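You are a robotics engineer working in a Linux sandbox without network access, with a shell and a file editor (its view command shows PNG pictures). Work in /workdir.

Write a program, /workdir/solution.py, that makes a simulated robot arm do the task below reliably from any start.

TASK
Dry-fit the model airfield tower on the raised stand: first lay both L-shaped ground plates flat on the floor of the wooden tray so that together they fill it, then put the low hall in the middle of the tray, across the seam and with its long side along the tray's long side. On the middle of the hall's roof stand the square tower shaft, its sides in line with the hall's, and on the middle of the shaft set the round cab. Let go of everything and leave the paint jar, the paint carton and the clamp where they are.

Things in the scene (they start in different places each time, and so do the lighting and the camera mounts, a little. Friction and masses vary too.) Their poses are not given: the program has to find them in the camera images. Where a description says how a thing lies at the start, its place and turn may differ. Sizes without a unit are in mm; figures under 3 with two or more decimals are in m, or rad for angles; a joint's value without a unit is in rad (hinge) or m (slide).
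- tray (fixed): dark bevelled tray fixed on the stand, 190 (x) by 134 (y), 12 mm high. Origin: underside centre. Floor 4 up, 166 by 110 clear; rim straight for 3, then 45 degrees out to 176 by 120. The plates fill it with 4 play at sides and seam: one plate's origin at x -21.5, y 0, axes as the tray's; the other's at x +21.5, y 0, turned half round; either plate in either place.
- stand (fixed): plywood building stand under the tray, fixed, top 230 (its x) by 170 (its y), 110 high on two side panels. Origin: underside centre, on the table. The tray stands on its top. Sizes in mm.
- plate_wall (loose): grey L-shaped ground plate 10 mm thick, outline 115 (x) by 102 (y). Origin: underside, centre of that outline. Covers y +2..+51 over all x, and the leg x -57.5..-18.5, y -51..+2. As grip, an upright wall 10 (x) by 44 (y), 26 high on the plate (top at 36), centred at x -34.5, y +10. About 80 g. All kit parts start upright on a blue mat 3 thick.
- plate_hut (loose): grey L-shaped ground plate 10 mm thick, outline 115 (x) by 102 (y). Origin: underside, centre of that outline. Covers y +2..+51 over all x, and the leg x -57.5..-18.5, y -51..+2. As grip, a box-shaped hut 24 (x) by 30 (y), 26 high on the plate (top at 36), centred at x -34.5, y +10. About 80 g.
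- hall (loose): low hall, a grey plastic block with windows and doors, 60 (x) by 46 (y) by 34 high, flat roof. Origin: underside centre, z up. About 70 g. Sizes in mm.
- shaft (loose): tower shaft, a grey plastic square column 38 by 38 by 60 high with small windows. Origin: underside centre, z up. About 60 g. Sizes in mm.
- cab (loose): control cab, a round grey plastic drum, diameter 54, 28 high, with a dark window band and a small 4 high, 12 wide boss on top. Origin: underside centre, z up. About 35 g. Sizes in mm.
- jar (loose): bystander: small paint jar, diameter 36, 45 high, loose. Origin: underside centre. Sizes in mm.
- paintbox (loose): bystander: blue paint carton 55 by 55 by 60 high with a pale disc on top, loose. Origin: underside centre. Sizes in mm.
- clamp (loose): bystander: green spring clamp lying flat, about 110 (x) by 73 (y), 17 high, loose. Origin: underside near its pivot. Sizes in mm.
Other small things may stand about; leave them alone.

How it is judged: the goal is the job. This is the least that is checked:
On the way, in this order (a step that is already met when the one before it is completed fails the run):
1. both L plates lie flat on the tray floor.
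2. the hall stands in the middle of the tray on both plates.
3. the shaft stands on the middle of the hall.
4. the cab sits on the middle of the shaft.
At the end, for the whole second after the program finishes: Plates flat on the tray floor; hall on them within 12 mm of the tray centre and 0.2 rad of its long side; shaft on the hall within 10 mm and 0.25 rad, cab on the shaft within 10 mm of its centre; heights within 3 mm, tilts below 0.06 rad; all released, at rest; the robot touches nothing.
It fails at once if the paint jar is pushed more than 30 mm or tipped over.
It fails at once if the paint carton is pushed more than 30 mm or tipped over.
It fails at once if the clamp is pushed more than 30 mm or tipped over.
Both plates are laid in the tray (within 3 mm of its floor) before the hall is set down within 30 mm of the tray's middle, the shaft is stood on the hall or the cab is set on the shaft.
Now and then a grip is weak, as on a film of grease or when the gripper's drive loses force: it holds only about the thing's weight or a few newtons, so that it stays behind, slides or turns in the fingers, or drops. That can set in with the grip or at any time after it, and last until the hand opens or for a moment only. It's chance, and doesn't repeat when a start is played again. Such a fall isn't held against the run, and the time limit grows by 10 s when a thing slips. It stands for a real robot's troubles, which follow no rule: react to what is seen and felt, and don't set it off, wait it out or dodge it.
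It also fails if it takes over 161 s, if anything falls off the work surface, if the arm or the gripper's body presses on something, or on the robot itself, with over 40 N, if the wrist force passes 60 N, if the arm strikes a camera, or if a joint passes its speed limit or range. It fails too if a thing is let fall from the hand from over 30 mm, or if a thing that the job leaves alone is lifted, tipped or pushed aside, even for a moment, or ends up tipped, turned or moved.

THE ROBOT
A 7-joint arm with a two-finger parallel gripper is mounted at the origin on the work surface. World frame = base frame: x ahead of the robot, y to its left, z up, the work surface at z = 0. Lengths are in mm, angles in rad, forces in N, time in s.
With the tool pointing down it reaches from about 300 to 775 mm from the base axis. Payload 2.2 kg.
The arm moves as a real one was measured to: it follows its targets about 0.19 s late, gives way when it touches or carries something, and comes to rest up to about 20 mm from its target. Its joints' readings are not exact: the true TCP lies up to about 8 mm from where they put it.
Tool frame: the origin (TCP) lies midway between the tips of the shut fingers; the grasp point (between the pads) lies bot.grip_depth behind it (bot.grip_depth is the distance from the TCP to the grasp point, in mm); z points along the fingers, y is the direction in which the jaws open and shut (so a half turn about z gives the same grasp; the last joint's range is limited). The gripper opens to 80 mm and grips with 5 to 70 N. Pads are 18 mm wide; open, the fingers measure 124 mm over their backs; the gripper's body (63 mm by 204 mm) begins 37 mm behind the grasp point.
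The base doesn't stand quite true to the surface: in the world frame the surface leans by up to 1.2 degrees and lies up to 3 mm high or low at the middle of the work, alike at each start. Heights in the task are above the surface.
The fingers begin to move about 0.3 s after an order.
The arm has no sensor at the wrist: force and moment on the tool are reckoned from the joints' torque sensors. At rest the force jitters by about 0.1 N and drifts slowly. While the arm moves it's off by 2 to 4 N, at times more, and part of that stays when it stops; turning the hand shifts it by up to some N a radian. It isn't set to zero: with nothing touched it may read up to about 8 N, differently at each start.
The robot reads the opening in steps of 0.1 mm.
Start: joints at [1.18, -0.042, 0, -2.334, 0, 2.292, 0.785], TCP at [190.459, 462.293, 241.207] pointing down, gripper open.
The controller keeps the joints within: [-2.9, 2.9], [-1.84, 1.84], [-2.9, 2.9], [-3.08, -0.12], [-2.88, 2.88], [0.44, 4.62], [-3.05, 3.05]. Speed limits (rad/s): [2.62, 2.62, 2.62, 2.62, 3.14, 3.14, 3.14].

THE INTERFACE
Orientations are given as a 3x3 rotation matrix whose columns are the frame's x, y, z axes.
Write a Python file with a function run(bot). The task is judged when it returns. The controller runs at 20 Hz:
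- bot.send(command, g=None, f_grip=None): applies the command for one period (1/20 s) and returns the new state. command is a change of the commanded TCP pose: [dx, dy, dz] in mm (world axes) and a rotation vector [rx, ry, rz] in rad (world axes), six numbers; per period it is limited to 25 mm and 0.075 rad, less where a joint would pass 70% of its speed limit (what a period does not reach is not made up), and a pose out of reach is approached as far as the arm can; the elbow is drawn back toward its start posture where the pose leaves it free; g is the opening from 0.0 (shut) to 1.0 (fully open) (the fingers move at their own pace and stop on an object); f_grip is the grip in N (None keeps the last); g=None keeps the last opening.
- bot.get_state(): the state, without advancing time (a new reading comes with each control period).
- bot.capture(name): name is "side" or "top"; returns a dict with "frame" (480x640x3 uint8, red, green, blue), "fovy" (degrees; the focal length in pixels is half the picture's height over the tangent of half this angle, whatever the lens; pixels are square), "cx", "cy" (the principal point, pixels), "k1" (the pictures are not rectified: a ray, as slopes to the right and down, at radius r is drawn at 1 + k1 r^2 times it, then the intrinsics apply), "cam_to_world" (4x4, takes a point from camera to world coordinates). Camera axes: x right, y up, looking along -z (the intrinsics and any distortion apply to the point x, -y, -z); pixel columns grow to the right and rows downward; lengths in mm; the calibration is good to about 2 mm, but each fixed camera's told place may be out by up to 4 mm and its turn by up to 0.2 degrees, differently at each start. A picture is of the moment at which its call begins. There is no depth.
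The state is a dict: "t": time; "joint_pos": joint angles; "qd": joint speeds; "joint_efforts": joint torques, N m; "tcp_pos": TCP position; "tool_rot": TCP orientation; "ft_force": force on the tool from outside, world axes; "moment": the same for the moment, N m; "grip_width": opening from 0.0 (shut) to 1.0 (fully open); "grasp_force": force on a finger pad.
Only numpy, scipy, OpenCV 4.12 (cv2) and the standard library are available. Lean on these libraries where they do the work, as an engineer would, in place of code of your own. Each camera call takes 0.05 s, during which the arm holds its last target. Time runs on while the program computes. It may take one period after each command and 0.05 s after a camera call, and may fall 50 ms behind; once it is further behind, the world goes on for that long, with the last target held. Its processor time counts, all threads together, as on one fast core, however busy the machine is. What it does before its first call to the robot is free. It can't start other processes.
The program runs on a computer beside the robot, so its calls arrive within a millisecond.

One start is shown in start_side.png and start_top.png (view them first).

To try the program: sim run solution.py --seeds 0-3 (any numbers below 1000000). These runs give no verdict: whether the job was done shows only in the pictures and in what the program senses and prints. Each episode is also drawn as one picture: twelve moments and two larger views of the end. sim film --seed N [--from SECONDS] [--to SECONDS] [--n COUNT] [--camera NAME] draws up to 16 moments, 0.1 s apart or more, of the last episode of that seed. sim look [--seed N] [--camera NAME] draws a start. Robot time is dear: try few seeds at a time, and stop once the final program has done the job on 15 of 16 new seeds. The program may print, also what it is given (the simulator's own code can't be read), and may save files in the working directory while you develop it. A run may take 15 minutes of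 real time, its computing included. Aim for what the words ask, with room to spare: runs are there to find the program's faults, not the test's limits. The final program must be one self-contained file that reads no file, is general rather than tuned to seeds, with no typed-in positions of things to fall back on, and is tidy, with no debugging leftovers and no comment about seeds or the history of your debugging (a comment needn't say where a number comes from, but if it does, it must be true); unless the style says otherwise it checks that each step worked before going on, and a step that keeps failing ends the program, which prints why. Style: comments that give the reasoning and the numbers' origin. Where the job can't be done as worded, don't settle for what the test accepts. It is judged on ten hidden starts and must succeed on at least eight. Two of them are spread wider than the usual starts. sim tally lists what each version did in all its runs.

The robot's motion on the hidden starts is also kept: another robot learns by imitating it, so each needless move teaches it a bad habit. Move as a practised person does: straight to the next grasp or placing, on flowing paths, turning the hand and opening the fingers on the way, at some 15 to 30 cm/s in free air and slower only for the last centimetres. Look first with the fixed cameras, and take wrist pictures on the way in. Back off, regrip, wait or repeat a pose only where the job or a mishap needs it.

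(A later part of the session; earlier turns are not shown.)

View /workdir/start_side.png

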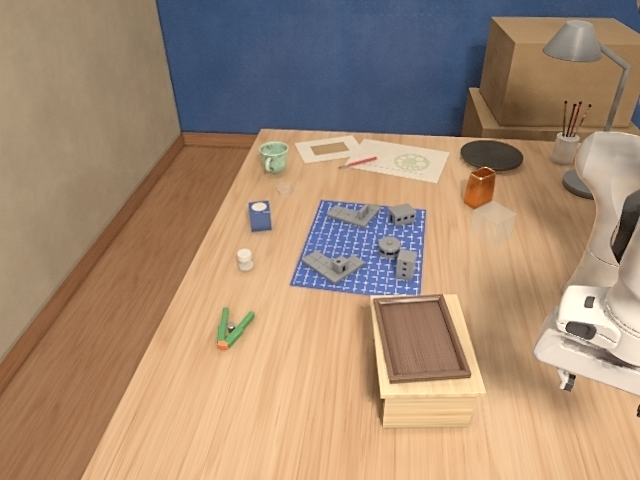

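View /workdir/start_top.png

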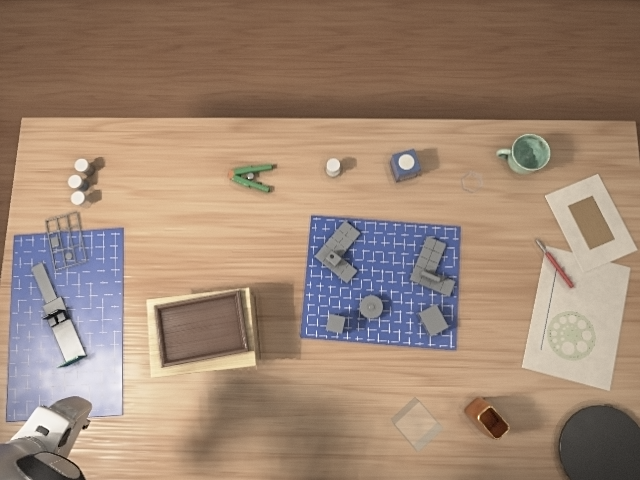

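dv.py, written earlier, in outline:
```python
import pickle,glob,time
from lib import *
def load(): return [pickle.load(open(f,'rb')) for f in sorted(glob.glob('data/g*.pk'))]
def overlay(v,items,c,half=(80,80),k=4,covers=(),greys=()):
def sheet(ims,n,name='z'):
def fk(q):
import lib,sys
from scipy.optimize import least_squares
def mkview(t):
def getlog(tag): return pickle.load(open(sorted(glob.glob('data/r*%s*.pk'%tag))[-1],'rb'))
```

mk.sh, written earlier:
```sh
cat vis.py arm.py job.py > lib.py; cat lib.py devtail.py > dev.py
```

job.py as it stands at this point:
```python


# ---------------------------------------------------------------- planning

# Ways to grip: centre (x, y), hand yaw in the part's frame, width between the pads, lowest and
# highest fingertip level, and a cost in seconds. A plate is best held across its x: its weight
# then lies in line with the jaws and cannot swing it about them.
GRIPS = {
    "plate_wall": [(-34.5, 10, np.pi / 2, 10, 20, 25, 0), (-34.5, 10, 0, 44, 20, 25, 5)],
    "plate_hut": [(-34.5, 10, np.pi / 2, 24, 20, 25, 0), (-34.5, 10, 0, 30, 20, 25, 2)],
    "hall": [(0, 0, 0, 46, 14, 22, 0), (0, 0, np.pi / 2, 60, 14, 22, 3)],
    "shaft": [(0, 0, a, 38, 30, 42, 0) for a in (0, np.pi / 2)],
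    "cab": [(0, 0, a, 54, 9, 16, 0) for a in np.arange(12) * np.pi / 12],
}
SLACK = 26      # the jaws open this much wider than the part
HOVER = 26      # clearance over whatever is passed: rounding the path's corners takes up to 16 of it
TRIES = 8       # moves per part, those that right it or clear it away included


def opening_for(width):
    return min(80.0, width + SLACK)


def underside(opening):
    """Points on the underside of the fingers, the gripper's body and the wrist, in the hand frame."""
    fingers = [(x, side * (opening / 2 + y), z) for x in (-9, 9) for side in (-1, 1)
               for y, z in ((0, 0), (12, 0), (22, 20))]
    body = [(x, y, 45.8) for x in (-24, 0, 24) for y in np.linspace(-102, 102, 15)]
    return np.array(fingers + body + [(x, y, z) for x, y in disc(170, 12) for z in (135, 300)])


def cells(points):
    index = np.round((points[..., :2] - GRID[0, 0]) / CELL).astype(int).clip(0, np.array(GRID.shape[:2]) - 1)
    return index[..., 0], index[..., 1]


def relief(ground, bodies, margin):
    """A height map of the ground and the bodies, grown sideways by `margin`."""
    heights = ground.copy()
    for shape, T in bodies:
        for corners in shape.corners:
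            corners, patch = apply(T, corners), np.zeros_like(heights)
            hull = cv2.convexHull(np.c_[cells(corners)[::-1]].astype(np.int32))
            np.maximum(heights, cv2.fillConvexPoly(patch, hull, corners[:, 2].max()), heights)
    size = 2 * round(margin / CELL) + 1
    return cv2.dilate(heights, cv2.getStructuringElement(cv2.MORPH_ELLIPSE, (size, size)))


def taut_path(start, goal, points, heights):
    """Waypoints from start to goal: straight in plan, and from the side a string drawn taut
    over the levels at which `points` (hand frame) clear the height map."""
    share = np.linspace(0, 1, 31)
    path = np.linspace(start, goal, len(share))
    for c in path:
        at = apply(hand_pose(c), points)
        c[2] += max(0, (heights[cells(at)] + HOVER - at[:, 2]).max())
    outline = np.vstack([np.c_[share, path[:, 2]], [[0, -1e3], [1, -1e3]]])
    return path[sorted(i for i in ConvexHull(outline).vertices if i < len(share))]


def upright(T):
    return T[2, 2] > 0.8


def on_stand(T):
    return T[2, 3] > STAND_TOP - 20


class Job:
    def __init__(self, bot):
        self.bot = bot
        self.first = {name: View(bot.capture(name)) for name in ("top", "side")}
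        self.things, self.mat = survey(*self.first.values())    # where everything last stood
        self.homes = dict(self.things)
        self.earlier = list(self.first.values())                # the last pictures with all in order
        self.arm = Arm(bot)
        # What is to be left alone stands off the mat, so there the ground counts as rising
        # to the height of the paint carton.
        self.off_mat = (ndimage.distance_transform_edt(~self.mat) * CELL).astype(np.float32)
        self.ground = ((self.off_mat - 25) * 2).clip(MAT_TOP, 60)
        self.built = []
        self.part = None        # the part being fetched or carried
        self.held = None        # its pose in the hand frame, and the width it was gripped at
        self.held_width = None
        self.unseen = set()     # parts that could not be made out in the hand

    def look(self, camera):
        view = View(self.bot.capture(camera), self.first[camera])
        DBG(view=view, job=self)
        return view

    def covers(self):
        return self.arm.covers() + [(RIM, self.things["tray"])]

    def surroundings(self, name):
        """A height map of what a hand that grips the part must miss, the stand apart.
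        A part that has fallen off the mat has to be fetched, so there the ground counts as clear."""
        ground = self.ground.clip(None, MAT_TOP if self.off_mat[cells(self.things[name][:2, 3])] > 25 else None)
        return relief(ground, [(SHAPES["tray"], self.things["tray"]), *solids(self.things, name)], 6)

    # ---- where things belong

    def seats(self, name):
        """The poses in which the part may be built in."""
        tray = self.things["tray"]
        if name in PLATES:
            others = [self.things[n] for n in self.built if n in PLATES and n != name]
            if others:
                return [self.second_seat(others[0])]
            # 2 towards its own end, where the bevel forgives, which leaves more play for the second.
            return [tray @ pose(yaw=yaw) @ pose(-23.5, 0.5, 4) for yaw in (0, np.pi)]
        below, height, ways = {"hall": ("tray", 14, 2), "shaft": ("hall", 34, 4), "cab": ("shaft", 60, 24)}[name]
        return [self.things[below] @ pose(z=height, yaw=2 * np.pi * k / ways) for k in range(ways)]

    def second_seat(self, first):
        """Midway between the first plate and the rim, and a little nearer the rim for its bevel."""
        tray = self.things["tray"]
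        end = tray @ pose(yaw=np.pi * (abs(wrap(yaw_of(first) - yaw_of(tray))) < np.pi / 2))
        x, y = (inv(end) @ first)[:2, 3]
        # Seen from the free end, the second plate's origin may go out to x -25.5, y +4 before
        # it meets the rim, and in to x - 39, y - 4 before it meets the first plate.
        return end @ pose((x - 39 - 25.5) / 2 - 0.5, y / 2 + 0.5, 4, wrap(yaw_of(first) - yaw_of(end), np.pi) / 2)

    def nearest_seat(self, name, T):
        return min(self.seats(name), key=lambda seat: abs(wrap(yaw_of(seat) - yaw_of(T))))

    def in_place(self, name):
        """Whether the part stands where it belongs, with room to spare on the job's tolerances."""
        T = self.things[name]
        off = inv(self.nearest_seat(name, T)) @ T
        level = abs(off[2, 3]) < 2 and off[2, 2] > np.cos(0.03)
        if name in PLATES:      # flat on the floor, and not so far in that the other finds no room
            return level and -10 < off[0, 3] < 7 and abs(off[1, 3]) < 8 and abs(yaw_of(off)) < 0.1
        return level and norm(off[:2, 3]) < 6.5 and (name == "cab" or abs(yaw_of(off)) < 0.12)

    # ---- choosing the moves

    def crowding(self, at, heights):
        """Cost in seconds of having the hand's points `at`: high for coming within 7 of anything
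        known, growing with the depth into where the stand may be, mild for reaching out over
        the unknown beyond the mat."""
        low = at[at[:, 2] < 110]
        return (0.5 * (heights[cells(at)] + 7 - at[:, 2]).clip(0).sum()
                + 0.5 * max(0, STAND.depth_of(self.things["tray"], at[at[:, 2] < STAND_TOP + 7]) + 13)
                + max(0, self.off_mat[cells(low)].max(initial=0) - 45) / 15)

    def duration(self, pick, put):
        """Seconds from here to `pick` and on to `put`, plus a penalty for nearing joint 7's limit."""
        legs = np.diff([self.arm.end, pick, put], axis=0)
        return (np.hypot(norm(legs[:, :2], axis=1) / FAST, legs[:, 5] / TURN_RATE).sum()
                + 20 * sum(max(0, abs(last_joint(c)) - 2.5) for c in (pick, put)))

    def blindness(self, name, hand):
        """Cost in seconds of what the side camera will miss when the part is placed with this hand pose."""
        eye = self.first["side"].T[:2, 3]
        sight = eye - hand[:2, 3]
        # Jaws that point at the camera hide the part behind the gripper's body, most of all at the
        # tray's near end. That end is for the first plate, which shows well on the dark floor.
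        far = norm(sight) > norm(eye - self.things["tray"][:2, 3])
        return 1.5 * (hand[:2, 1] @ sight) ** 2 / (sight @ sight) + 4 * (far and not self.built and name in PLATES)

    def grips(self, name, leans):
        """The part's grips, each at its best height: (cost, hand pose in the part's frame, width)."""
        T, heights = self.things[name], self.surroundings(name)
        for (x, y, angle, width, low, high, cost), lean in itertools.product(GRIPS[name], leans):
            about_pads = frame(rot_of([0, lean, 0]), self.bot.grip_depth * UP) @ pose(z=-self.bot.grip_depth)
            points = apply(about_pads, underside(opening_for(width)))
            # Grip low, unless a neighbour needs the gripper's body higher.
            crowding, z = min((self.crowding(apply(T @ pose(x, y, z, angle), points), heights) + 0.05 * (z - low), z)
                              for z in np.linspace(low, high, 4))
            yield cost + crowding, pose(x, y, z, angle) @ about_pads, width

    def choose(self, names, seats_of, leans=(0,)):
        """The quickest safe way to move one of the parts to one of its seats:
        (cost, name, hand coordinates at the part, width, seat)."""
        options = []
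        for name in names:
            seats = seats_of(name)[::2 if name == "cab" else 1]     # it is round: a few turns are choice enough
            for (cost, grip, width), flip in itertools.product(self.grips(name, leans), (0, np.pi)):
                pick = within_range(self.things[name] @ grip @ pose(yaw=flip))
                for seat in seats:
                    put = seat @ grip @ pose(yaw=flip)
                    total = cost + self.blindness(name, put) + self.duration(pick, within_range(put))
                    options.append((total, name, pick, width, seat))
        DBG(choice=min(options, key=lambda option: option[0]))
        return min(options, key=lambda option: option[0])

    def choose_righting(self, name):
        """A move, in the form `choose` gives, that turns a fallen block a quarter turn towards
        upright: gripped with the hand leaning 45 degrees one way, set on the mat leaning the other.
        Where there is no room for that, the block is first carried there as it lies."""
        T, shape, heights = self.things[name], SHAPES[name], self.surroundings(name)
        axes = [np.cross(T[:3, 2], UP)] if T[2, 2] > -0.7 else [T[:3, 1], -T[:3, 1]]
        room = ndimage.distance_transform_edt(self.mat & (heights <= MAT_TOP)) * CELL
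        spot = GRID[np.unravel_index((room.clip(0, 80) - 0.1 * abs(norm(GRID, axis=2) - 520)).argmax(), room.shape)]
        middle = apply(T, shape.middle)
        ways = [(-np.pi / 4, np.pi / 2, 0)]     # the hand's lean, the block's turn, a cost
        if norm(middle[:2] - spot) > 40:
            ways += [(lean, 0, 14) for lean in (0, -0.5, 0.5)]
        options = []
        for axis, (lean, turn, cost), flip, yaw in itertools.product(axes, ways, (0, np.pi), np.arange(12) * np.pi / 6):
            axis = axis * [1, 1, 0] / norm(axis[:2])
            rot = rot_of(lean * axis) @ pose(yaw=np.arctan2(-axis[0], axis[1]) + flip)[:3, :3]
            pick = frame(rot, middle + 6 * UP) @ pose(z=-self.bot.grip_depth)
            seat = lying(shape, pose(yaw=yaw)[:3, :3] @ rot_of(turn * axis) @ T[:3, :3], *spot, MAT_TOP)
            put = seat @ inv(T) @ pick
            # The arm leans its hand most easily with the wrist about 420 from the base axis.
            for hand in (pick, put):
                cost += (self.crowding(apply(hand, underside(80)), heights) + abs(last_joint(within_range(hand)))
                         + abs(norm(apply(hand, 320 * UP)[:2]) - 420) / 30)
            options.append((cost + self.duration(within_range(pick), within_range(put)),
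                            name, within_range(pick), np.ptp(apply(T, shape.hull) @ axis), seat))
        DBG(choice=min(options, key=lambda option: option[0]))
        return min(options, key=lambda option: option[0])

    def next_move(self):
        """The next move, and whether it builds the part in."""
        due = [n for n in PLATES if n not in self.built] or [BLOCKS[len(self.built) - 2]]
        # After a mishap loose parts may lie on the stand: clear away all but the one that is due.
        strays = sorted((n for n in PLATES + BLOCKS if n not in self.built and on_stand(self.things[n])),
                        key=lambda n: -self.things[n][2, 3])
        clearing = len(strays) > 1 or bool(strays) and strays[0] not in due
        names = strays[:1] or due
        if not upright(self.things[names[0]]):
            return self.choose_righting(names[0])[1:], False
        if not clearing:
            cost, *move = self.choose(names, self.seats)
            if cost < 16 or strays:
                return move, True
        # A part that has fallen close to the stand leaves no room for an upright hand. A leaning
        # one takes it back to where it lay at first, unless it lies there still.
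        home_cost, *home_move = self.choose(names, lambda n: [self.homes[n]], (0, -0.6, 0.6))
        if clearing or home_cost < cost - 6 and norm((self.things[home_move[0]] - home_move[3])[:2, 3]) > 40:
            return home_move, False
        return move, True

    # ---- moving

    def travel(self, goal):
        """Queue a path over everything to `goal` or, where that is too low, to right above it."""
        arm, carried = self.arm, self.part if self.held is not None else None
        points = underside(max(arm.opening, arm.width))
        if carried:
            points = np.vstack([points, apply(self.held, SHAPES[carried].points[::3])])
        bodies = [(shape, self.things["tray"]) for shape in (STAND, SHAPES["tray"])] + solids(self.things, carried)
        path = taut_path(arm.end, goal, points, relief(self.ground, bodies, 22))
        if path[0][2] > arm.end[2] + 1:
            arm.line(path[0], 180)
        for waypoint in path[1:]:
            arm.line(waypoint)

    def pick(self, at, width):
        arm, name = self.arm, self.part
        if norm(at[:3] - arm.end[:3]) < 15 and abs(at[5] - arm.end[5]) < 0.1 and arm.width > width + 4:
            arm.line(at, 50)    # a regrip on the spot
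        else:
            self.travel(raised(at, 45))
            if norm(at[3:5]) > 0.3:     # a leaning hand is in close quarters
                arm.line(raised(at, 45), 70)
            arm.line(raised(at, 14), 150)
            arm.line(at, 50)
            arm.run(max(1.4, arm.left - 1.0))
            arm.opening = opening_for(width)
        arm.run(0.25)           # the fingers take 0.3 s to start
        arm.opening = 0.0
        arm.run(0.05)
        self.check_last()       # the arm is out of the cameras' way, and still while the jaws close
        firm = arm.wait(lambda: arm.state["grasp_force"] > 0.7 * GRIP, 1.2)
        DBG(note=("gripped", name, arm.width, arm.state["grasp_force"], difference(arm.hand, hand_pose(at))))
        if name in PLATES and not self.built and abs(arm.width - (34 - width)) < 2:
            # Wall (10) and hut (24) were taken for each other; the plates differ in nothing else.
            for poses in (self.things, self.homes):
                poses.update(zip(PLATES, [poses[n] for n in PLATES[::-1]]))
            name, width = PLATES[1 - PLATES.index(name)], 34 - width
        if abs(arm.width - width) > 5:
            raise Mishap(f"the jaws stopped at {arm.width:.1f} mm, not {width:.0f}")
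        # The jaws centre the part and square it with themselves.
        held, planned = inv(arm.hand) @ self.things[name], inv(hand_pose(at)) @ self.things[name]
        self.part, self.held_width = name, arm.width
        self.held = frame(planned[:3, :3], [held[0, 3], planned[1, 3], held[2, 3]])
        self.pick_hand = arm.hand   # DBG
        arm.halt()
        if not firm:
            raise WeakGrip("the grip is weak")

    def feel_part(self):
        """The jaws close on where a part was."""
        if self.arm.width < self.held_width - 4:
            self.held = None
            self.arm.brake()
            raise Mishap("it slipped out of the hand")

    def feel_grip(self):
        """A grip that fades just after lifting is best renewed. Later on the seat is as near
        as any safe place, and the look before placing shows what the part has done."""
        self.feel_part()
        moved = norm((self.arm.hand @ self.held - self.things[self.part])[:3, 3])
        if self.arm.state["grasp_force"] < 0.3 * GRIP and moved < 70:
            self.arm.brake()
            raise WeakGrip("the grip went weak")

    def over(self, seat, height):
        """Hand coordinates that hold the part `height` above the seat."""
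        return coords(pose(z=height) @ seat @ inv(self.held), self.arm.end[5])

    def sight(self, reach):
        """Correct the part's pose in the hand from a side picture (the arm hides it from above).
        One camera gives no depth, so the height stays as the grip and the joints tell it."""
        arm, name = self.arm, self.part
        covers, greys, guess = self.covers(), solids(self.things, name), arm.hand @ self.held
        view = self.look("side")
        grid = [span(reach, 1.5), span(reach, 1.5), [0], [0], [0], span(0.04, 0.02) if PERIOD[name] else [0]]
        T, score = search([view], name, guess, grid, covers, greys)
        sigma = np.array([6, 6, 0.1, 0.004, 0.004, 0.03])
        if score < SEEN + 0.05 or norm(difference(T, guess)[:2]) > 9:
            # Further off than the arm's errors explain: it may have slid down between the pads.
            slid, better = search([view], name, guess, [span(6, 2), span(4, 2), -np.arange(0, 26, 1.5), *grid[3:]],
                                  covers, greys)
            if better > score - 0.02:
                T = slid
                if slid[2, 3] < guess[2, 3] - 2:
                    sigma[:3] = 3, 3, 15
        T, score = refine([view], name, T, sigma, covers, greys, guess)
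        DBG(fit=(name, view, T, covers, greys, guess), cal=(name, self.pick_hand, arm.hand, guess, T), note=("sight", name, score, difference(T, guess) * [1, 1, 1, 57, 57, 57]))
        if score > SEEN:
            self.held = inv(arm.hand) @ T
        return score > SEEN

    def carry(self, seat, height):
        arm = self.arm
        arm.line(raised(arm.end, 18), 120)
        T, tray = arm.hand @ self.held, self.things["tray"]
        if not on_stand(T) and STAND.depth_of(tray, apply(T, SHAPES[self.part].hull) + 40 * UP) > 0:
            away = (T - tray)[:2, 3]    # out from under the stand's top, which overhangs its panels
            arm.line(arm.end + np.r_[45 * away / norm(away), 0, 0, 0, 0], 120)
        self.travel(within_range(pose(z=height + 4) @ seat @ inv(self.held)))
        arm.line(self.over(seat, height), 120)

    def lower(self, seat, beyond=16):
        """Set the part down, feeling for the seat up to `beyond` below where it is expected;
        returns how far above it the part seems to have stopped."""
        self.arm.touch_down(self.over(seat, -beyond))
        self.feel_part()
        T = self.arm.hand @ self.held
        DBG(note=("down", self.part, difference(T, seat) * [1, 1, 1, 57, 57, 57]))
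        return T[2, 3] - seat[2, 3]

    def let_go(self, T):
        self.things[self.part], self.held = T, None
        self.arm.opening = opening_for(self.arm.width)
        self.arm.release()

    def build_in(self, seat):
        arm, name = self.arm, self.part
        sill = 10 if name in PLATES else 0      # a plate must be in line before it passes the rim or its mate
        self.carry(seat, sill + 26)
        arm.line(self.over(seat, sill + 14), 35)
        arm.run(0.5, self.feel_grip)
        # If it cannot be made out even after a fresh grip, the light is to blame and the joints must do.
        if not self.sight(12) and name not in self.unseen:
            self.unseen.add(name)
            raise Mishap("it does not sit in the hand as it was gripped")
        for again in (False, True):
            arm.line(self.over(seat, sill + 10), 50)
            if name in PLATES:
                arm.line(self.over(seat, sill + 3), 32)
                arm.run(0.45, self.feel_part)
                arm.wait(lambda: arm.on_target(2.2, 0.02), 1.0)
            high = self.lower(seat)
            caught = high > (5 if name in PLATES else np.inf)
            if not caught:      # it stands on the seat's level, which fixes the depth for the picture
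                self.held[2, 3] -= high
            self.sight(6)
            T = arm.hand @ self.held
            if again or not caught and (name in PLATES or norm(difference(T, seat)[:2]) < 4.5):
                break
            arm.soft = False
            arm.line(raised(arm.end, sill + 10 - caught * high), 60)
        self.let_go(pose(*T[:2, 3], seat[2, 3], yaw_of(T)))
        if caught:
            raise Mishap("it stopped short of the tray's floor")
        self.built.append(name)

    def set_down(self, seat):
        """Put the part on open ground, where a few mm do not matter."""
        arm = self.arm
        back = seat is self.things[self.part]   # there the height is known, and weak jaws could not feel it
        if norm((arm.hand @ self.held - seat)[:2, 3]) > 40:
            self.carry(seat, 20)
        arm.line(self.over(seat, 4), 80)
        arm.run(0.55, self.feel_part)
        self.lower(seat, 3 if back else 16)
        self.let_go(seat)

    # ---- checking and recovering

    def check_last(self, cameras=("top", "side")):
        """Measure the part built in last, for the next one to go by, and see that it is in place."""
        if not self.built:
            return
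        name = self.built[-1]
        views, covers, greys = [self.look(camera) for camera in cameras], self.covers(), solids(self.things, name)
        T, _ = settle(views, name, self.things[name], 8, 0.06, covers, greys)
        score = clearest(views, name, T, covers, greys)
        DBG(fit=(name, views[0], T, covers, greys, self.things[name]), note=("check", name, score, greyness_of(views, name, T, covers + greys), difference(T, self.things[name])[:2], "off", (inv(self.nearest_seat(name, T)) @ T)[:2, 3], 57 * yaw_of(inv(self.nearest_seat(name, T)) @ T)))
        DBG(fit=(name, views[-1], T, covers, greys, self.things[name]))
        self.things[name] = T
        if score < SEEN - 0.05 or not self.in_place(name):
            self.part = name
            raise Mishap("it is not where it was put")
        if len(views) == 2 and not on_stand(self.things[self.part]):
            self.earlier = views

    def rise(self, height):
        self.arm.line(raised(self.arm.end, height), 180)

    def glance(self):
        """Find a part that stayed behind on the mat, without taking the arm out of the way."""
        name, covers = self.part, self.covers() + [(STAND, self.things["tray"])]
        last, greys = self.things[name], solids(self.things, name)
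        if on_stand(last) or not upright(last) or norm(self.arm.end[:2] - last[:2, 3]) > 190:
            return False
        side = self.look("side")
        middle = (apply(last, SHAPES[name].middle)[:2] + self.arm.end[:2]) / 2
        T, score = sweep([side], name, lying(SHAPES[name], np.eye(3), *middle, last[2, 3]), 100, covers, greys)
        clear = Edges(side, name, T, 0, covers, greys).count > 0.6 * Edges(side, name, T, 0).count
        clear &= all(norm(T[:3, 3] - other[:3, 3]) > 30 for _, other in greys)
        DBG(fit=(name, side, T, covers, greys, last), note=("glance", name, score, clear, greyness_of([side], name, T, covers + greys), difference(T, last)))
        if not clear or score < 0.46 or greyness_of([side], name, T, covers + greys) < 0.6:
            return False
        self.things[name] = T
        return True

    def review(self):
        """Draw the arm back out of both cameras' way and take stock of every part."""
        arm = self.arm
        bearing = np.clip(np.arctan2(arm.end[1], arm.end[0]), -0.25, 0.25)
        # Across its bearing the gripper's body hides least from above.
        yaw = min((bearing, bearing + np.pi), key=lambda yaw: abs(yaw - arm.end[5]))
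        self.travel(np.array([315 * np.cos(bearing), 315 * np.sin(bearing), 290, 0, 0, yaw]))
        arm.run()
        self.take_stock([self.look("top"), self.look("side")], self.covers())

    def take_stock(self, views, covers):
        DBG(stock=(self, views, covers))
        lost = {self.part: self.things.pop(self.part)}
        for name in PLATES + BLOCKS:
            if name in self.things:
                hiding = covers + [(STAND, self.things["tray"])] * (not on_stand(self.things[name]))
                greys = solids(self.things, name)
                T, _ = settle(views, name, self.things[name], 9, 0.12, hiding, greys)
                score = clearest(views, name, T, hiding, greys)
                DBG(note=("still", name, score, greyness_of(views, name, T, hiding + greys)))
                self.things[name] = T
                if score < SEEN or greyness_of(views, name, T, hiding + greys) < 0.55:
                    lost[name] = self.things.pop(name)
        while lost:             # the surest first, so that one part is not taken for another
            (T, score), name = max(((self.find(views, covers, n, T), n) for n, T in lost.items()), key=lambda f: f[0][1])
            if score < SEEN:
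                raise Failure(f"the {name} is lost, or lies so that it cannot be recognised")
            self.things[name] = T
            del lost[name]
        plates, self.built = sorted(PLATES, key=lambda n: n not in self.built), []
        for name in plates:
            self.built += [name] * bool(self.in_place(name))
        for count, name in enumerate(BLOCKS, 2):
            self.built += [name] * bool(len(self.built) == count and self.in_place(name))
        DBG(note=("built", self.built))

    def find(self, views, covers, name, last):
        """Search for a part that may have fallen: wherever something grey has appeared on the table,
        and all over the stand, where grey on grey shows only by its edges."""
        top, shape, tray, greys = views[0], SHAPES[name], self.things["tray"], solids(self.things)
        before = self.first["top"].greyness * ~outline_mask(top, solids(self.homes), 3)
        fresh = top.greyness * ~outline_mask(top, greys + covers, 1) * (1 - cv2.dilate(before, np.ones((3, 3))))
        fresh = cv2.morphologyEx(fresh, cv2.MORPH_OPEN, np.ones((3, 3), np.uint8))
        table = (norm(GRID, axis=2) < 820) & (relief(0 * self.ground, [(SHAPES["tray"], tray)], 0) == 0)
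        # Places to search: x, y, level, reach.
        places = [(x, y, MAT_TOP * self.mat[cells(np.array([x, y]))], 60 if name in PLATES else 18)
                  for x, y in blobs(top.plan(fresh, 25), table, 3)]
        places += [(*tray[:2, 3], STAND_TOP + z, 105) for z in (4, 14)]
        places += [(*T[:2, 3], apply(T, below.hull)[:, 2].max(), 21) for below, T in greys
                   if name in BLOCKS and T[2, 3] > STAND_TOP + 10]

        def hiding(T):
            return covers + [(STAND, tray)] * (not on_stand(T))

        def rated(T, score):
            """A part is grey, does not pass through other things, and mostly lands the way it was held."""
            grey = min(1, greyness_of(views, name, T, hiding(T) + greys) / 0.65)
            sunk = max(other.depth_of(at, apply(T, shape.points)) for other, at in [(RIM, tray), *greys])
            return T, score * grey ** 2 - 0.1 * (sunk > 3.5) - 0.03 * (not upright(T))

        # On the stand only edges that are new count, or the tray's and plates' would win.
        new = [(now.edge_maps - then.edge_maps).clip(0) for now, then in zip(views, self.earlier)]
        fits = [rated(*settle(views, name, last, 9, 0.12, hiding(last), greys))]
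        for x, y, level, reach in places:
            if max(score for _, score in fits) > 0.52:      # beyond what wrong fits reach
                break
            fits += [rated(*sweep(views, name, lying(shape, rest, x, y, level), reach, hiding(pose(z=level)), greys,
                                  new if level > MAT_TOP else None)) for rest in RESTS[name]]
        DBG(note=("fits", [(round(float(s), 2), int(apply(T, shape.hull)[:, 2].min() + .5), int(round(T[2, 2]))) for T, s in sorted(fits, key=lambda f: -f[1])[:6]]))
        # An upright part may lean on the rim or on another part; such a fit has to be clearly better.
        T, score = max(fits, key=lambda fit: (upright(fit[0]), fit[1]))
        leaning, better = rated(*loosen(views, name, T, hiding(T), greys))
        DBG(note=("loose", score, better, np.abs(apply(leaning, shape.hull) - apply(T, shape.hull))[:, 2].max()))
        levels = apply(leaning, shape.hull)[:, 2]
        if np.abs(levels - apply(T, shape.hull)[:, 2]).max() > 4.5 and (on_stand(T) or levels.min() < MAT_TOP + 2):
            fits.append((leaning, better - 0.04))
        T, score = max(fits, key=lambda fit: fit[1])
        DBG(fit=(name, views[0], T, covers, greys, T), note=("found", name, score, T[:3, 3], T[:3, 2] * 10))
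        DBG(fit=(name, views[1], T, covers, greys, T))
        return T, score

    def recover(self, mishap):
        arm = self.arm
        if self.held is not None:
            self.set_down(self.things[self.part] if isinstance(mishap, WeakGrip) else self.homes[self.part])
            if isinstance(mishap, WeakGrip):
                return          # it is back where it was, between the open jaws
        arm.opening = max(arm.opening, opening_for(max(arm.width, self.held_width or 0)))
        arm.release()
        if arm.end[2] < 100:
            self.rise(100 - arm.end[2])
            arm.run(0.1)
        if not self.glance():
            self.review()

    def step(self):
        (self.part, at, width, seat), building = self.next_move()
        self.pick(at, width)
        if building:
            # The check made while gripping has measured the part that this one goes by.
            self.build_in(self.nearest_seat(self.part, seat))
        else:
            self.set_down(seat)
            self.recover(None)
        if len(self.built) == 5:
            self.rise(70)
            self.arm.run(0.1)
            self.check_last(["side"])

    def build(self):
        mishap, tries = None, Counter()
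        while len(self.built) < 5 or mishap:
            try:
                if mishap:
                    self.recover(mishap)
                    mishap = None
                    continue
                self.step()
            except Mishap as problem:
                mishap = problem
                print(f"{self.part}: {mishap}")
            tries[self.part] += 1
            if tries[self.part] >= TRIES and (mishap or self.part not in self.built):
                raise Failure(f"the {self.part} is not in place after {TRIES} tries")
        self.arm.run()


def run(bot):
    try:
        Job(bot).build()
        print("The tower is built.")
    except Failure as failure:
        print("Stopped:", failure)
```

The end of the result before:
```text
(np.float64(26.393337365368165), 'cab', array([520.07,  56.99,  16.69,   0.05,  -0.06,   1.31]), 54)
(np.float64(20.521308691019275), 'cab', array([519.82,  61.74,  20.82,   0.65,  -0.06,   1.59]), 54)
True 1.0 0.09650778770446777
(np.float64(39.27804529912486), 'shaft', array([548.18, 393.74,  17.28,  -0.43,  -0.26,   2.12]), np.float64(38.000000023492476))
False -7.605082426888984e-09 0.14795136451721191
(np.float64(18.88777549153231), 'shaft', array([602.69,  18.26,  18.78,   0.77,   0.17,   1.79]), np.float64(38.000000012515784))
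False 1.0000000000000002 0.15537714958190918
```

```bash
cd /workdir && python3 - <<'E'
def sub(f,a,b):
    s=open(f).read(); assert s.count(a)==1,(f,a,s.count(a)); open(f,'w').write(s.replace(a,b))
sub('job.py','home_cost < cost - 6','home_cost < cost - 3')
sub('job.py','''        if not on_stand(T) and STAND.depth_of(tray, apply(T, SHAPES[self.part].hull) + 40 * UP) > 0:
''','''        beside_stand = not on_stand(T) and STAND.depth_of(tray, apply(T, SHAPES[self.part].hull)) > 0
        if beside_stand and not self.mat[cells(T[:2, 3])]:
''')
E
sh mk.sh; (cat dev.py hook.py; echo "FAULTS=dict(cab=('drop',60))") > inj.py; sim run inj.py --seeds 8 | tail -28; sim run dev.py --seeds 9-11
```

```text
    31.0 down shaft [-0.2  0.4 -1.2 -0.1  0.2 -0.1]
    31.9 check hall 0.36 1.00 [ 0.  -0.1] off [-0.2 -1.8] -0.62
    32.4 gripped shaft 37.57 34.83 [ 0.2  0.6  0.1  0.   0.  -0. ]
    34.2 sight shaft 0.42 [-0.4 -0.4 -0.  -0.   0.  -0. ]
    35.2 down shaft [ 1.3 -0.4  0.6  0.2 -0.   0.1]
    35.2 sight shaft 0.39 [ 0.2 -0.5  0.  -0.   0.  -0.2]
    38.4 check shaft 0.40 1.00 [0.7 0.9] off [ 0.4 -2.1] -1.03
    38.8 gripped cab 53.11 34.92 [ 0.4  1.   2.  -0.   0.  -0. ]
    INJECT cab drop 39.5583 [ 537.7 -100.1   65.4]
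    cab: it slipped out of the hand
    42.8 fits [(0.47, 0, 1), (0.44, 0, -1), (0.22, 0, 0), (0.12, 158, 1), (0.1, 158, 0), (0.0, 218, 1)]
    42.8 loose 0.47 0.64 4.55
    42.8 found cab 0.60 [521.5  57.6   2.2] [-0.8 -0.4 10. ]
    42.8 built ['plate_wall', 'plate_hut', 'hall', 'shaft']
    47.3 check shaft 0.35 1.00 [-0.   0.3] off [ 0.7 -2.4] 0.21
    47.7 gripped cab 53.11 34.89 [ 1.3  0.7  1.8  0.  -0.  -0. ]
    50.1 down cab [ 2.  -0.5  4.1  0.1 -0.8 -0. ]
    51.4 glance cab 0.63 True 0.94 [ 3.5  0.2 -0.   0.   0.   0.3]
    53.3 check shaft 0.40 1.00 [-0.  -0.1] off [ 0.6 -2.4] -0.35
    53.8 gripped cab 53.11 34.90 [-1.8  1.1  2.4  0.   0.   0. ]
    55.9 sight cab 0.49 [-1.3  0.6 -0.   0.  -0.  -0. ]
    56.9 down cab [ 0.5  1.1  0.5  0.1  0.2 -0.1]
    56.9 sight cab 0.40 [-0.  -0.4  0.  -0.   0.   0. ]
    58.2 check cab 0.54 0.99 [0.3 0.9] off [1.3 1.2] -0.75
    The tower is built.
    log 18531_264
seed 8 drawn, picture: /workdir/pics/film_26_8.png
1 run
seed 9: ran (46.53 s, 0.88 s of it while the program computed)
  peaks (forces smoothed over 0.04 s; joint_speed as a share of its limit): {'wrist_N': 10.9, 'joint_speed': 0.36}
  printed:
    4.1 gripped plate_hut 23.69 34.76 [-0.1  1.5  1.3  0.   0.   0. ]
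    6.6 sight plate_hut 0.43 [ 3.2  0.9 -0.  -0.  -0.   0.1]
    8.0 down plate_hut [ 1.9 -0.5 -0.2 -0.1 -0.2 -0.1]
    8.0 sight plate_hut 0.45 [-0.8  0.9 -0.  -0.  -0.   0.2]
    12.3 check plate_hut 0.74 0.90 [ 0.8 -0. ] off [0. 2.] -0.50
    12.7 gripped plate_wall 9.70 34.99 [ 0.5 -0.7  1.1 -0.   0.  -0. ]
    16.5 sight plate_wall 0.40 [ 4.1 -0.3 -0.   0.1  0.1  1. ]
    17.9 down plate_wall [ 2.9 -0.9 -0.3  0.1 -0.7  0.1]
    17.9 sight plate_wall 0.41 [-0.6  3.7 -0.   0.   0.  -0.3]
    22.5 check plate_wall 0.56 0.97 [ 1.1 -1.3] off [ 0.9 -3.6] -1.16
    23.0 gripped hall 45.50 34.98 [ 0.2 -0.8  2.3 -0.  -0.  -0. ]
    26.5 sight hall 0.44 [ 3.9 -2.7  0.   0.   0.   0.1]
    27.5 down hall [ 2.1  0.3  0.8  0.1 -0.1 -0.1]
    27.5 sight hall 0.32 [-0.8 -2.5  0.   0.   0.   0.1]
    31.5 check hall 0.44 1.00 [1.1 6.9] off [ 4.1 -3.2] -1.85
    31.9 gripped shaft 37.67 34.78 [ 0.9 -1.3  1.9 -0.   0.   0. ]
    34.8 sight shaft 0.47 [ 3.2  5.5 -0.  -0.   0.  -0.2]
    35.9 down shaft [ 1.8  0.2  0.5  0.1 -0.  -0.1]
    35.9 sight shaft 0.47 [ 0.4  0.8 -0.   0.  -0.  -0. ]
    39.6 check shaft 0.44 0.89 [0.5 0.3] off [2.8 0.9] -2.14
    40.1 gripped cab 53.11 34.95 [ 1.2 -1.4  1.9 -0.  -0.   0. ]
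    42.7 sight cab 0.51 [ 4.2  4.7 -0.   0.  -0.   0. ]
    43.7 down cab [ 1.9 -0.9  0.9 -0.1  0.  -0.2]
    43.7 sight cab 0.49 [ 0.7 -0.9  0.   0.  -0.   0. ]
    45.0 check cab 0.52 0.95 [0.5 1.1] off [ 3.  -1.1] -0.75
    The tower is built.
    log 18624_37
seed 10: ran (50.88 s, 1.27 s of it while the program computed)
  peaks (forces smoothed over 0.04 s; joint_speed as a share of its limit): {'wrist_N': 9.67, 'joint_speed': 0.37}
  printed:
    5.2 gripped plate_wall 9.70 34.95 [ 0.   0.9  0.8  0.  -0.   0. ]
    7.5 sight plate_wall 0.56 [ 1.9 -0.2  0.   0.   0.  -0.1]
    8.8 down plate_wall [1.4 0.2 1.  0.  0.1 0.1]
    8.8 sight plate_wall 0.57 [-0.   0.1  0.  -0.   0.  -0. ]
    12.7 check plate_wall 0.57 0.73 [1.2 0.9] off [-0.6  2.8] -0.25
    13.1 gripped plate_hut 23.69 34.70 [ 0.3  1.3  2.   0.   0.  -0. ]
    15.8 sight plate_hut 0.50 [-1.8 -1.4  0.   0.   0.1  0.4]
    17.3 down plate_hut [ 1.5 -0.6  0.6 -0.  -0.3  0.2]
    17.3 sight plate_hut 0.45 [ 0.6  0.2  0.  -0.  -0.  -0.5]
    20.1 check plate_hut 0.52 0.90 [1.4 0.7] off [-0.6 -3.3] -0.24
    20.5 gripped hall 45.50 34.96 [ 0.1  1.5  1.1 -0.   0.  -0. ]
    23.1 sight hall 0.30 [-0.7 -0.1 -0.5 -0.   0.   0.1]
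    hall: it does not sit in the hand as it was gripped
    26.0 down hall [ 0.7 -0.4 -0.  -0.1 -0.1  0.3]
    27.4 glance hall 0.56 True 0.97 [ 0.8 -2.7 -0.   0.   0.  -3.1]
    28.6 check plate_hut 0.52 0.90 [ 0. -0.] off [-0.6 -3.4] -0.34
    29.0 gripped hall 45.50 34.99 [ 0.3  0.4  1.5 -0.   0.  -0. ]
    31.5 sight hall 0.28 [-0.6 -0.2 -0.4 -0.   0.   0.2]
    32.4 down hall [ 0.7  0.5  2.4 -0.1 -0.1 -0.1]
    32.4 sight hall 0.29 [-0.5 -0.4  0.   0.   0.   0.1]
    36.3 check hall 0.36 1.00 [0.1 0.7] off [ 1.  -1.1] -1.29
    36.7 gripped shaft 37.67 34.81 [ 0.7  1.3  1.7  0.  -0.  -0. ]
    39.6 sight shaft 0.32 [-0.4 -0.5  0.   0.   0.   0. ]
    40.5 down shaft [-0.  -1.   1.4 -0.2  0.1 -0.1]
    40.5 sight shaft 0.29 [ 0.6 -1.3  0.   0.   0.  -0. ]
    44.1 check shaft 0.35 0.93 [ 1.1 -0.2] off [-1.4 -0.8] -0.57
    44.6 gripped cab 53.11 34.93 [0.1 0.9 1.  0.  0.  0. ]
    47.2 sight cab 0.30 [ 0.2  0.1 -2.9 -0.   0.  -0. ]
    48.1 down cab [ 0.6  0.1  1.9 -0.   0.1  0.3]
    48.1 sight cab 0.30 [ 0.5 -2.2  0.   0.   0.  -0. ]
    49.4 check cab 0.39 0.92 [ 0.4 -2.1] off [ 0.5 -2.2] 0.26
    The tower is built.
    log 18625_313
seed 11: ran (42.77 s, 1.22 s of it while the program computed)
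  peaks (forces smoothed over 0.04 s; joint_speed as a share of its limit): {'wrist_N': 12.77, 'joint_speed': 0.53}
  printed:
    5.6 gripped plate_wall 9.70 34.93 [0.1 1.  1.1 0.  0.  0. ]
    7.9 sight plate_wall 0.51 [ 1.  -8.7  0.   0.   0.   0.4]
    9.9 down plate_wall [ 1.5 -0.7  0.9 -0.1 -0.2  0.1]
    9.9 sight plate_wall 0.47 [ 0.5 -0.4  0.  -0.   0.  -0.2]
    13.6 check plate_wall 0.69 0.96 [0.2 3.1] off [-2.5  1.8] -0.14
    14.0 gripped plate_hut 23.69 34.78 [ 0.8  2.   2.1  0.  -0.  -0. ]
    16.6 sight plate_hut 0.56 [-3.7 -6.9  0.   0.  -0.  -0. ]
    18.3 down plate_hut [ 1.4 -0.1 -3.  -0.1 -0.   0.2]
    18.3 sight plate_hut 0.55 [-0.   1.9 -0.   0.  -0.  -0.7]
    21.1 check plate_hut 0.63 0.96 [0.6 0.9] off [ 3.1 -1.3] -0.38
    21.5 gripped hall 45.60 34.86 [ 0.2  1.6  2.   0.   0.  -0. ]
    23.7 sight hall 0.40 [-1.6 -5.9  0.   0.   0.   0.2]
    24.8 down hall [ 2.6 -0.2  0.   0.3 -0.8  0. ]
    24.8 sight hall 0.42 [ 0.9 -1.7  0.  -0.   0.   0.1]
    28.5 check hall 0.40 1.00 [1.4 3.5] off [ 2.7 -4.4] -0.69
    28.9 gripped shaft 37.67 34.74 [ 0.7  1.4  2.2  0.  -0.   0. ]
    31.6 sight shaft 0.46 [-0.7 -6.1  0.   0.   0.  -0.2]
    32.7 down shaft [ 2.5 -0.9 -0.2  0.  -0.3  0. ]
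    32.7 sight shaft 0.42 [ 0.2  0.5 -0.  -0.   0.   0.1]
    36.1 check shaft 0.40 0.97 [0.4 2.2] off [ 2.5 -2.5] -1.88
    36.6 gripped cab 53.11 34.95 [ 1.   1.4  1.8  0.   0.  -0. ]
    39.0 sight cab 0.49 [-0.6 -4.5  0.  -0.  -0.  -0. ]
    40.0 down cab [ 2.3 -0.2 -0.1  0.2 -0.1  0.1]
    40.0 sight cab 0.40 [-0.6  0.8 -0.  -0.   0.  -0. ]
    41.3 check cab 0.51 0.97 [1.5 0.2] off [2.9 1.6] 1.75
    The tower is built.
    log 18621_27
seed 9 drawn, picture: /workdir/pics/film_29_9.png
seed 10 drawn, picture: /workdir/pics/film_29_10.png
seed 11 drawn, picture: /workdir/pics/film_29_11.png
3 run
```

```bash
cd /workdir && python3 - <<'E'
from dv import *
ims=[]
for tag,t0,t1 in (('18625_313',23,50),('18624_37',26,32),('18621_27',23,29)):
    ims+=[fitpic(f) for f in getlog(tag)['fits'] if t0<=f[0]<=t1 and 'plate' not in f[1]]
sheet(ims[:25],5)
E
```

View /workdir/pics/z.png

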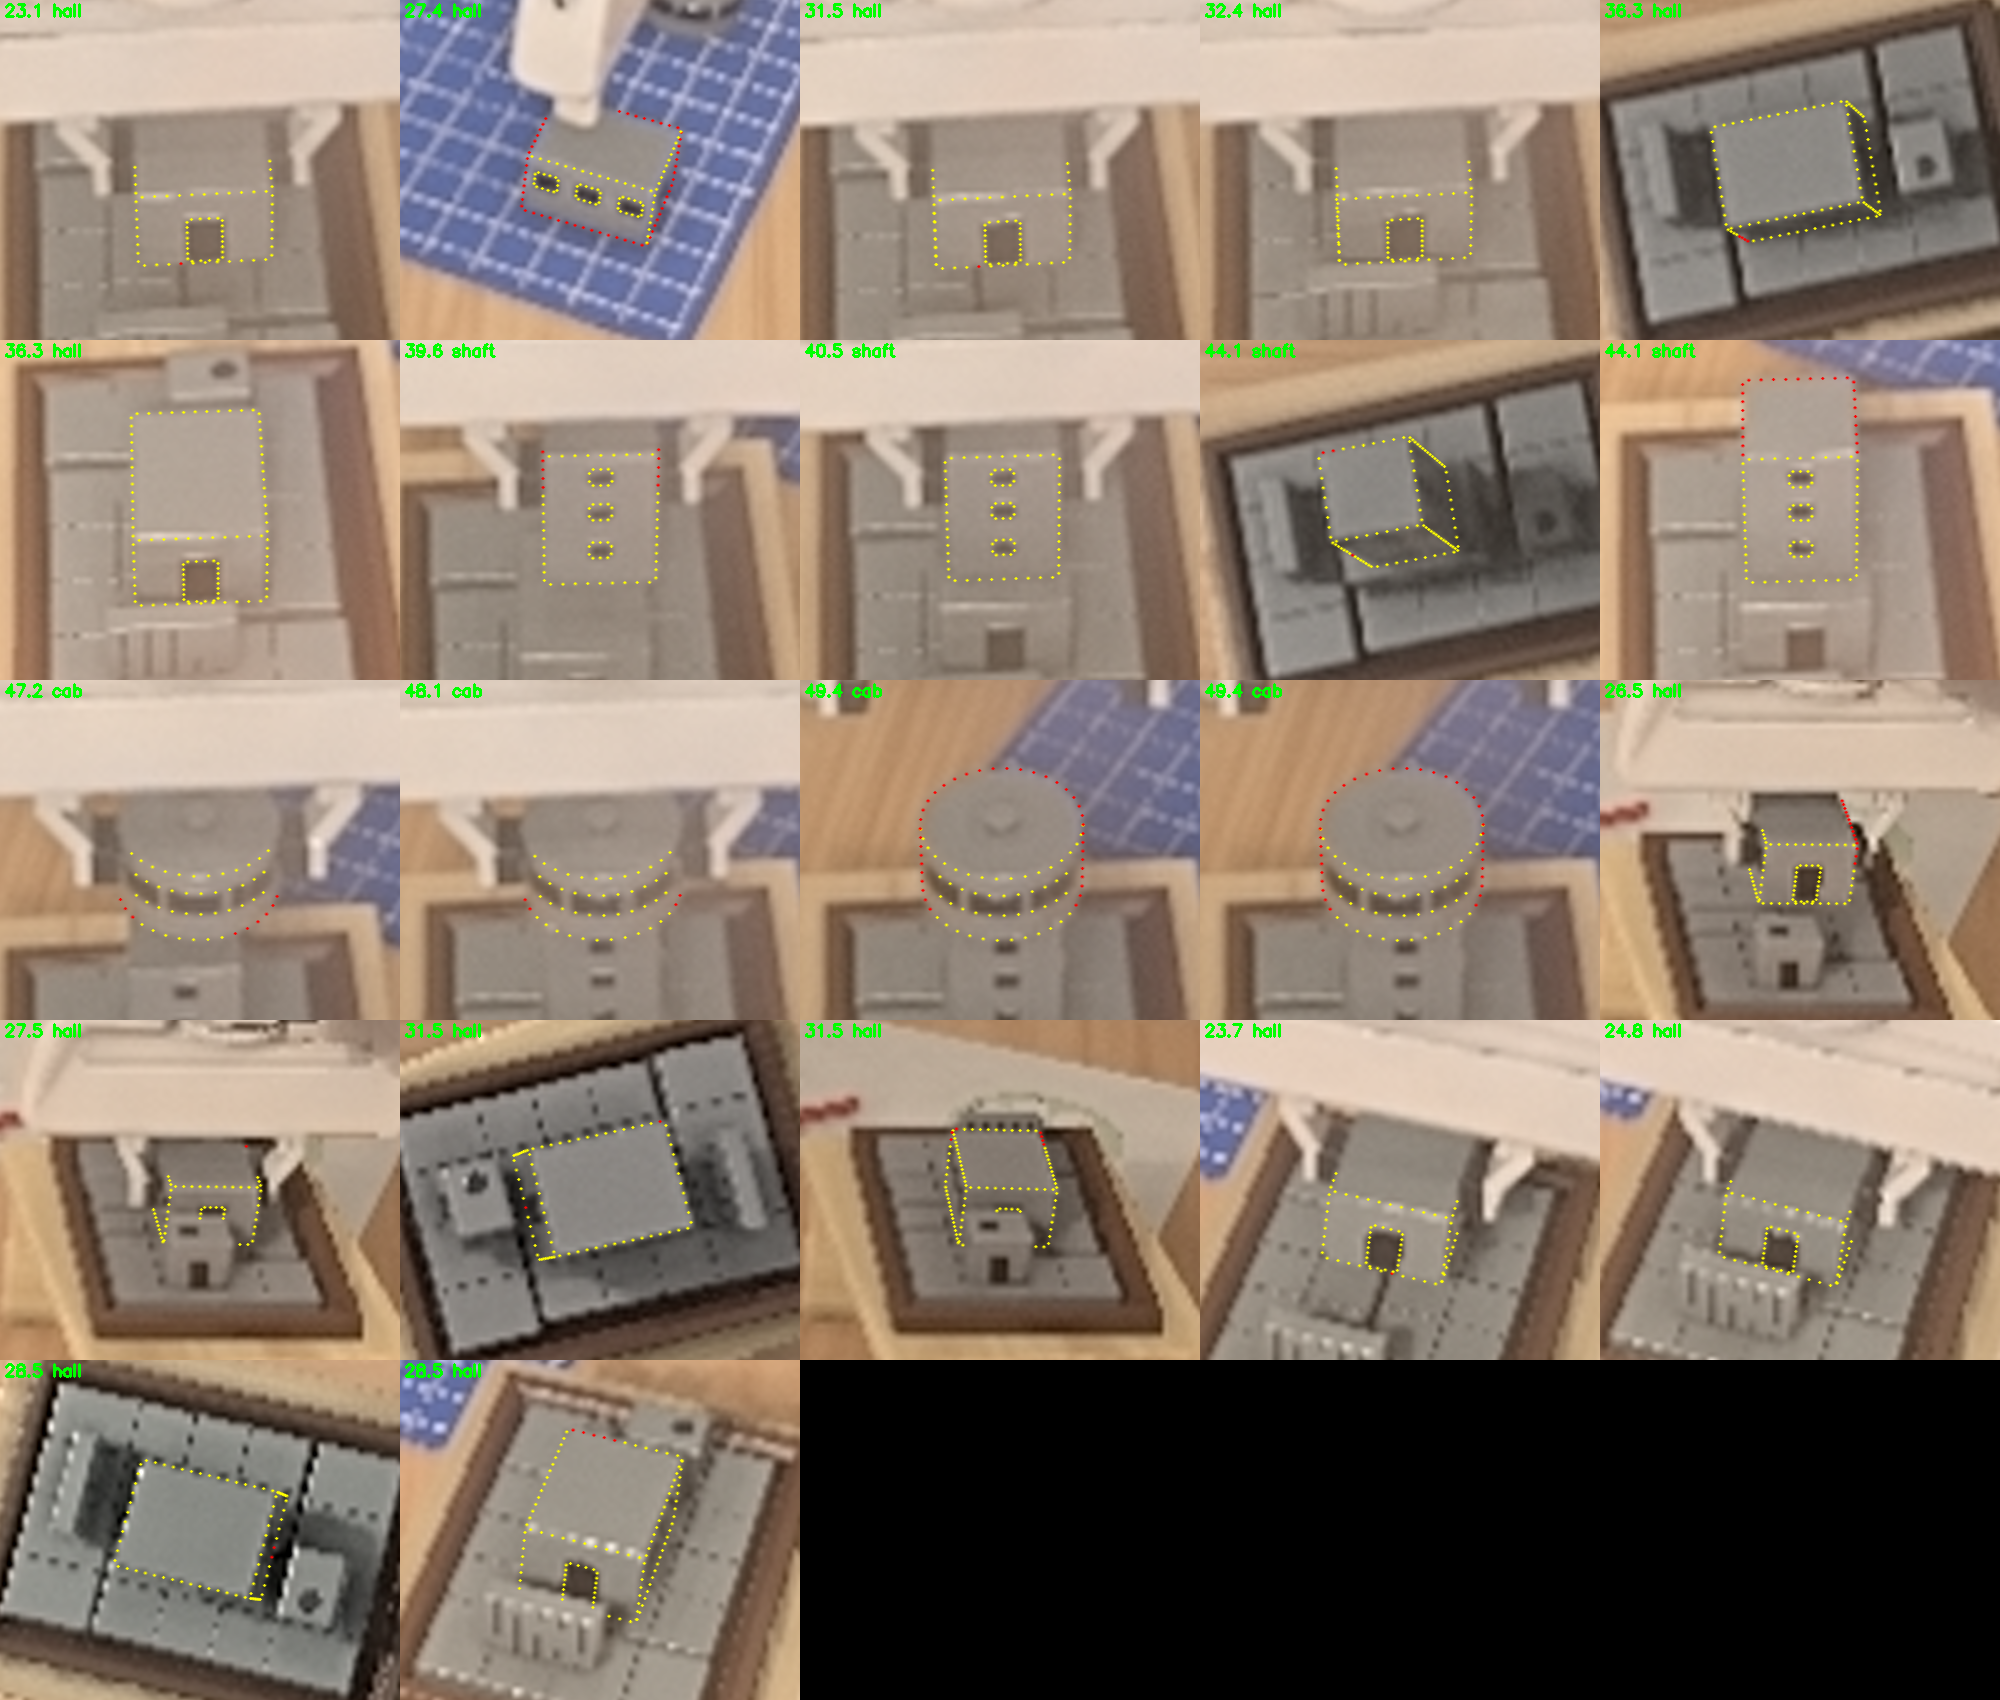

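```bash
cd /workdir && cat > s2.py <<'E'
from dv import *
import os
def stats(v,n,guess,c,g,T):
    e=Edges(v,n,T,6,c,g); mid=len(e.offsets)//2; w=e.weight/e.weight.sum()
    off=np.abs(e.offsets)>2
    return e.score[:,mid]@w, e.score[:,off].mean(1)@w
for f in sorted(glob.glob('data/r*.pk'))[1:]:
    L=pickle.load(open(f,'rb')); 
    if 'notes' not in L: continue
    ts=[(t,n[1]) for t,n in L['notes'] if n[0]=='sight']; out=[]
    for t,n,v,T,c,g,guess in L['fits']:
        if (t,n) in ts:
            v=mkview(v); c=[(ALL[a],b) for a,b in c]; g=[(ALL[a],b) for a,b in g]
            s,b=stats(v,n,guess,c,g,T); out.append('%s %.2f/%.1f'%(n[-4:],s,s/b))
    if out: print(f[6:-3],np.percentile(v.luma,[.5,50,99]).round(),*out)
E
python3 s2.py
```

```text
Traceback (most recent call last):
  File "/workdir/s2.py", line 15, in <module>
    if out: print(f[6:-3],np.percentile(v.luma,[.5,50,99]).round(),*out)
                                        ^^^^^^
AttributeError: 'tuple' object has no attribute 'luma'
```

```bash
cd /workdir && sed -i "s/v=mkview(v); c=/v=V=mkview(v); c=/; s/np.percentile(v.luma/np.percentile(V.luma/" s2.py && python3 s2.py
```

```text
16184_963 [ 55. 136. 225.] wall 0.52/3.1 wall 0.48/2.9 _hut 0.40/2.6 _hut 0.42/2.8 hall 0.39/4.1 hall 0.37/3.1 haft 0.48/4.8 haft 0.47/4.3 cab 0.45/3.8 cab 0.43/3.8
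16186_186 [ 46. 154. 226.] wall 0.59/2.7 wall 0.55/2.4 _hut 0.47/2.1 _hut 0.40/1.9 hall 0.52/4.1 hall 0.39/2.8 haft 0.51/3.3 haft 0.49/3.1 cab 0.51/2.9 cab 0.51/3.0
16193_955 [ 23.  97. 215.] wall 0.51/2.4 wall 0.52/2.4 _hut 0.40/1.6 _hut 0.40/1.4 hall 0.44/2.4 hall 0.44/2.2 haft 0.44/2.9 haft 0.41/2.5 cab 0.52/2.2 cab 0.51/2.7
16207_53 [ 56. 144. 226.] wall 0.67/4.1 wall 0.65/3.8 _hut 0.52/3.5 _hut 0.57/3.7 hall 0.49/4.2 hall 0.49/3.3 haft 0.53/4.6 haft 0.50/3.7 cab 0.20/1.4 cab 0.26/1.6
16913_43 [ 48. 129. 232.] wall 0.60/2.7 wall 0.53/1.9 _hut 0.50/2.3 _hut 0.47/1.6 hall 0.51/3.5 hall 0.47/2.6 haft 0.50/3.0 haft 0.51/3.1 cab 0.54/2.8 cab 0.45/2.3
16916_324 [ 29. 112. 237.] wall 0.54/3.3 wall 0.57/3.2 _hut 0.41/2.0 _hut 0.46/2.5 hall 0.45/3.3 hall 0.50/3.1 haft 0.46/3.7 haft 0.47/3.4 cab 0.50/3.6 cab 0.46/3.1
17284_925 [ 65. 150. 222.] wall 0.59/3.1 wall 0.41/2.5 _hut 0.51/3.8 _hut 0.39/3.6 hall 0.33/3.7
17715_264 [ 55. 141. 230.] wall 0.47/3.8 wall 0.56/4.4 _hut 0.32/2.1 _hut 0.38/3.2 _hut 0.39/3.1 hall 0.38/4.3 hall 0.36/3.7 haft 0.37/4.3 haft 0.36/3.8
18316_264 [ 54. 138. 229.] _hut 0.46/3.5 _hut 0.46/3.7 wall 0.43/3.4 wall 0.50/4.7 hall 0.39/4.9 hall 0.35/3.5 haft 0.39/4.6 haft 0.34/3.7 cab 0.22/2.1 cab 0.22/2.0
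18531_264 [ 53. 137. 228.] _hut 0.46/3.3 _hut 0.49/3.1 _hut 0.50/3.3 wall 0.44/3.3 wall 0.51/4.4 hall 0.38/5.0 hall 0.37/3.7 haft 0.41/5.1 haft 0.38/4.0 cab 0.48/4.1 cab 0.39/3.3
18621_27 [ 40. 155. 222.] wall 0.52/5.0 wall 0.47/4.7 _hut 0.56/4.3 _hut 0.55/3.9 hall 0.40/5.4 hall 0.41/3.6 haft 0.45/6.5 haft 0.41/4.7 cab 0.49/4.5 cab 0.39/3.5
18624_37 [ 43. 152. 252.] _hut 0.43/2.4 _hut 0.43/2.4 wall 0.40/2.6 wall 0.40/2.8 hall 0.43/3.8 hall 0.34/2.1 haft 0.47/3.7 haft 0.46/3.0 cab 0.49/3.1 cab 0.47/2.7
18625_313 [ 55. 117. 225.] wall 0.56/6.6 wall 0.56/7.8 _hut 0.50/4.3 _hut 0.44/5.6 hall 0.30/5.6 hall 0.29/5.5 hall 0.29/4.1 haft 0.31/6.0 haft 0.28/4.5 cab 0.30/3.3 cab 0.29/3.5
```

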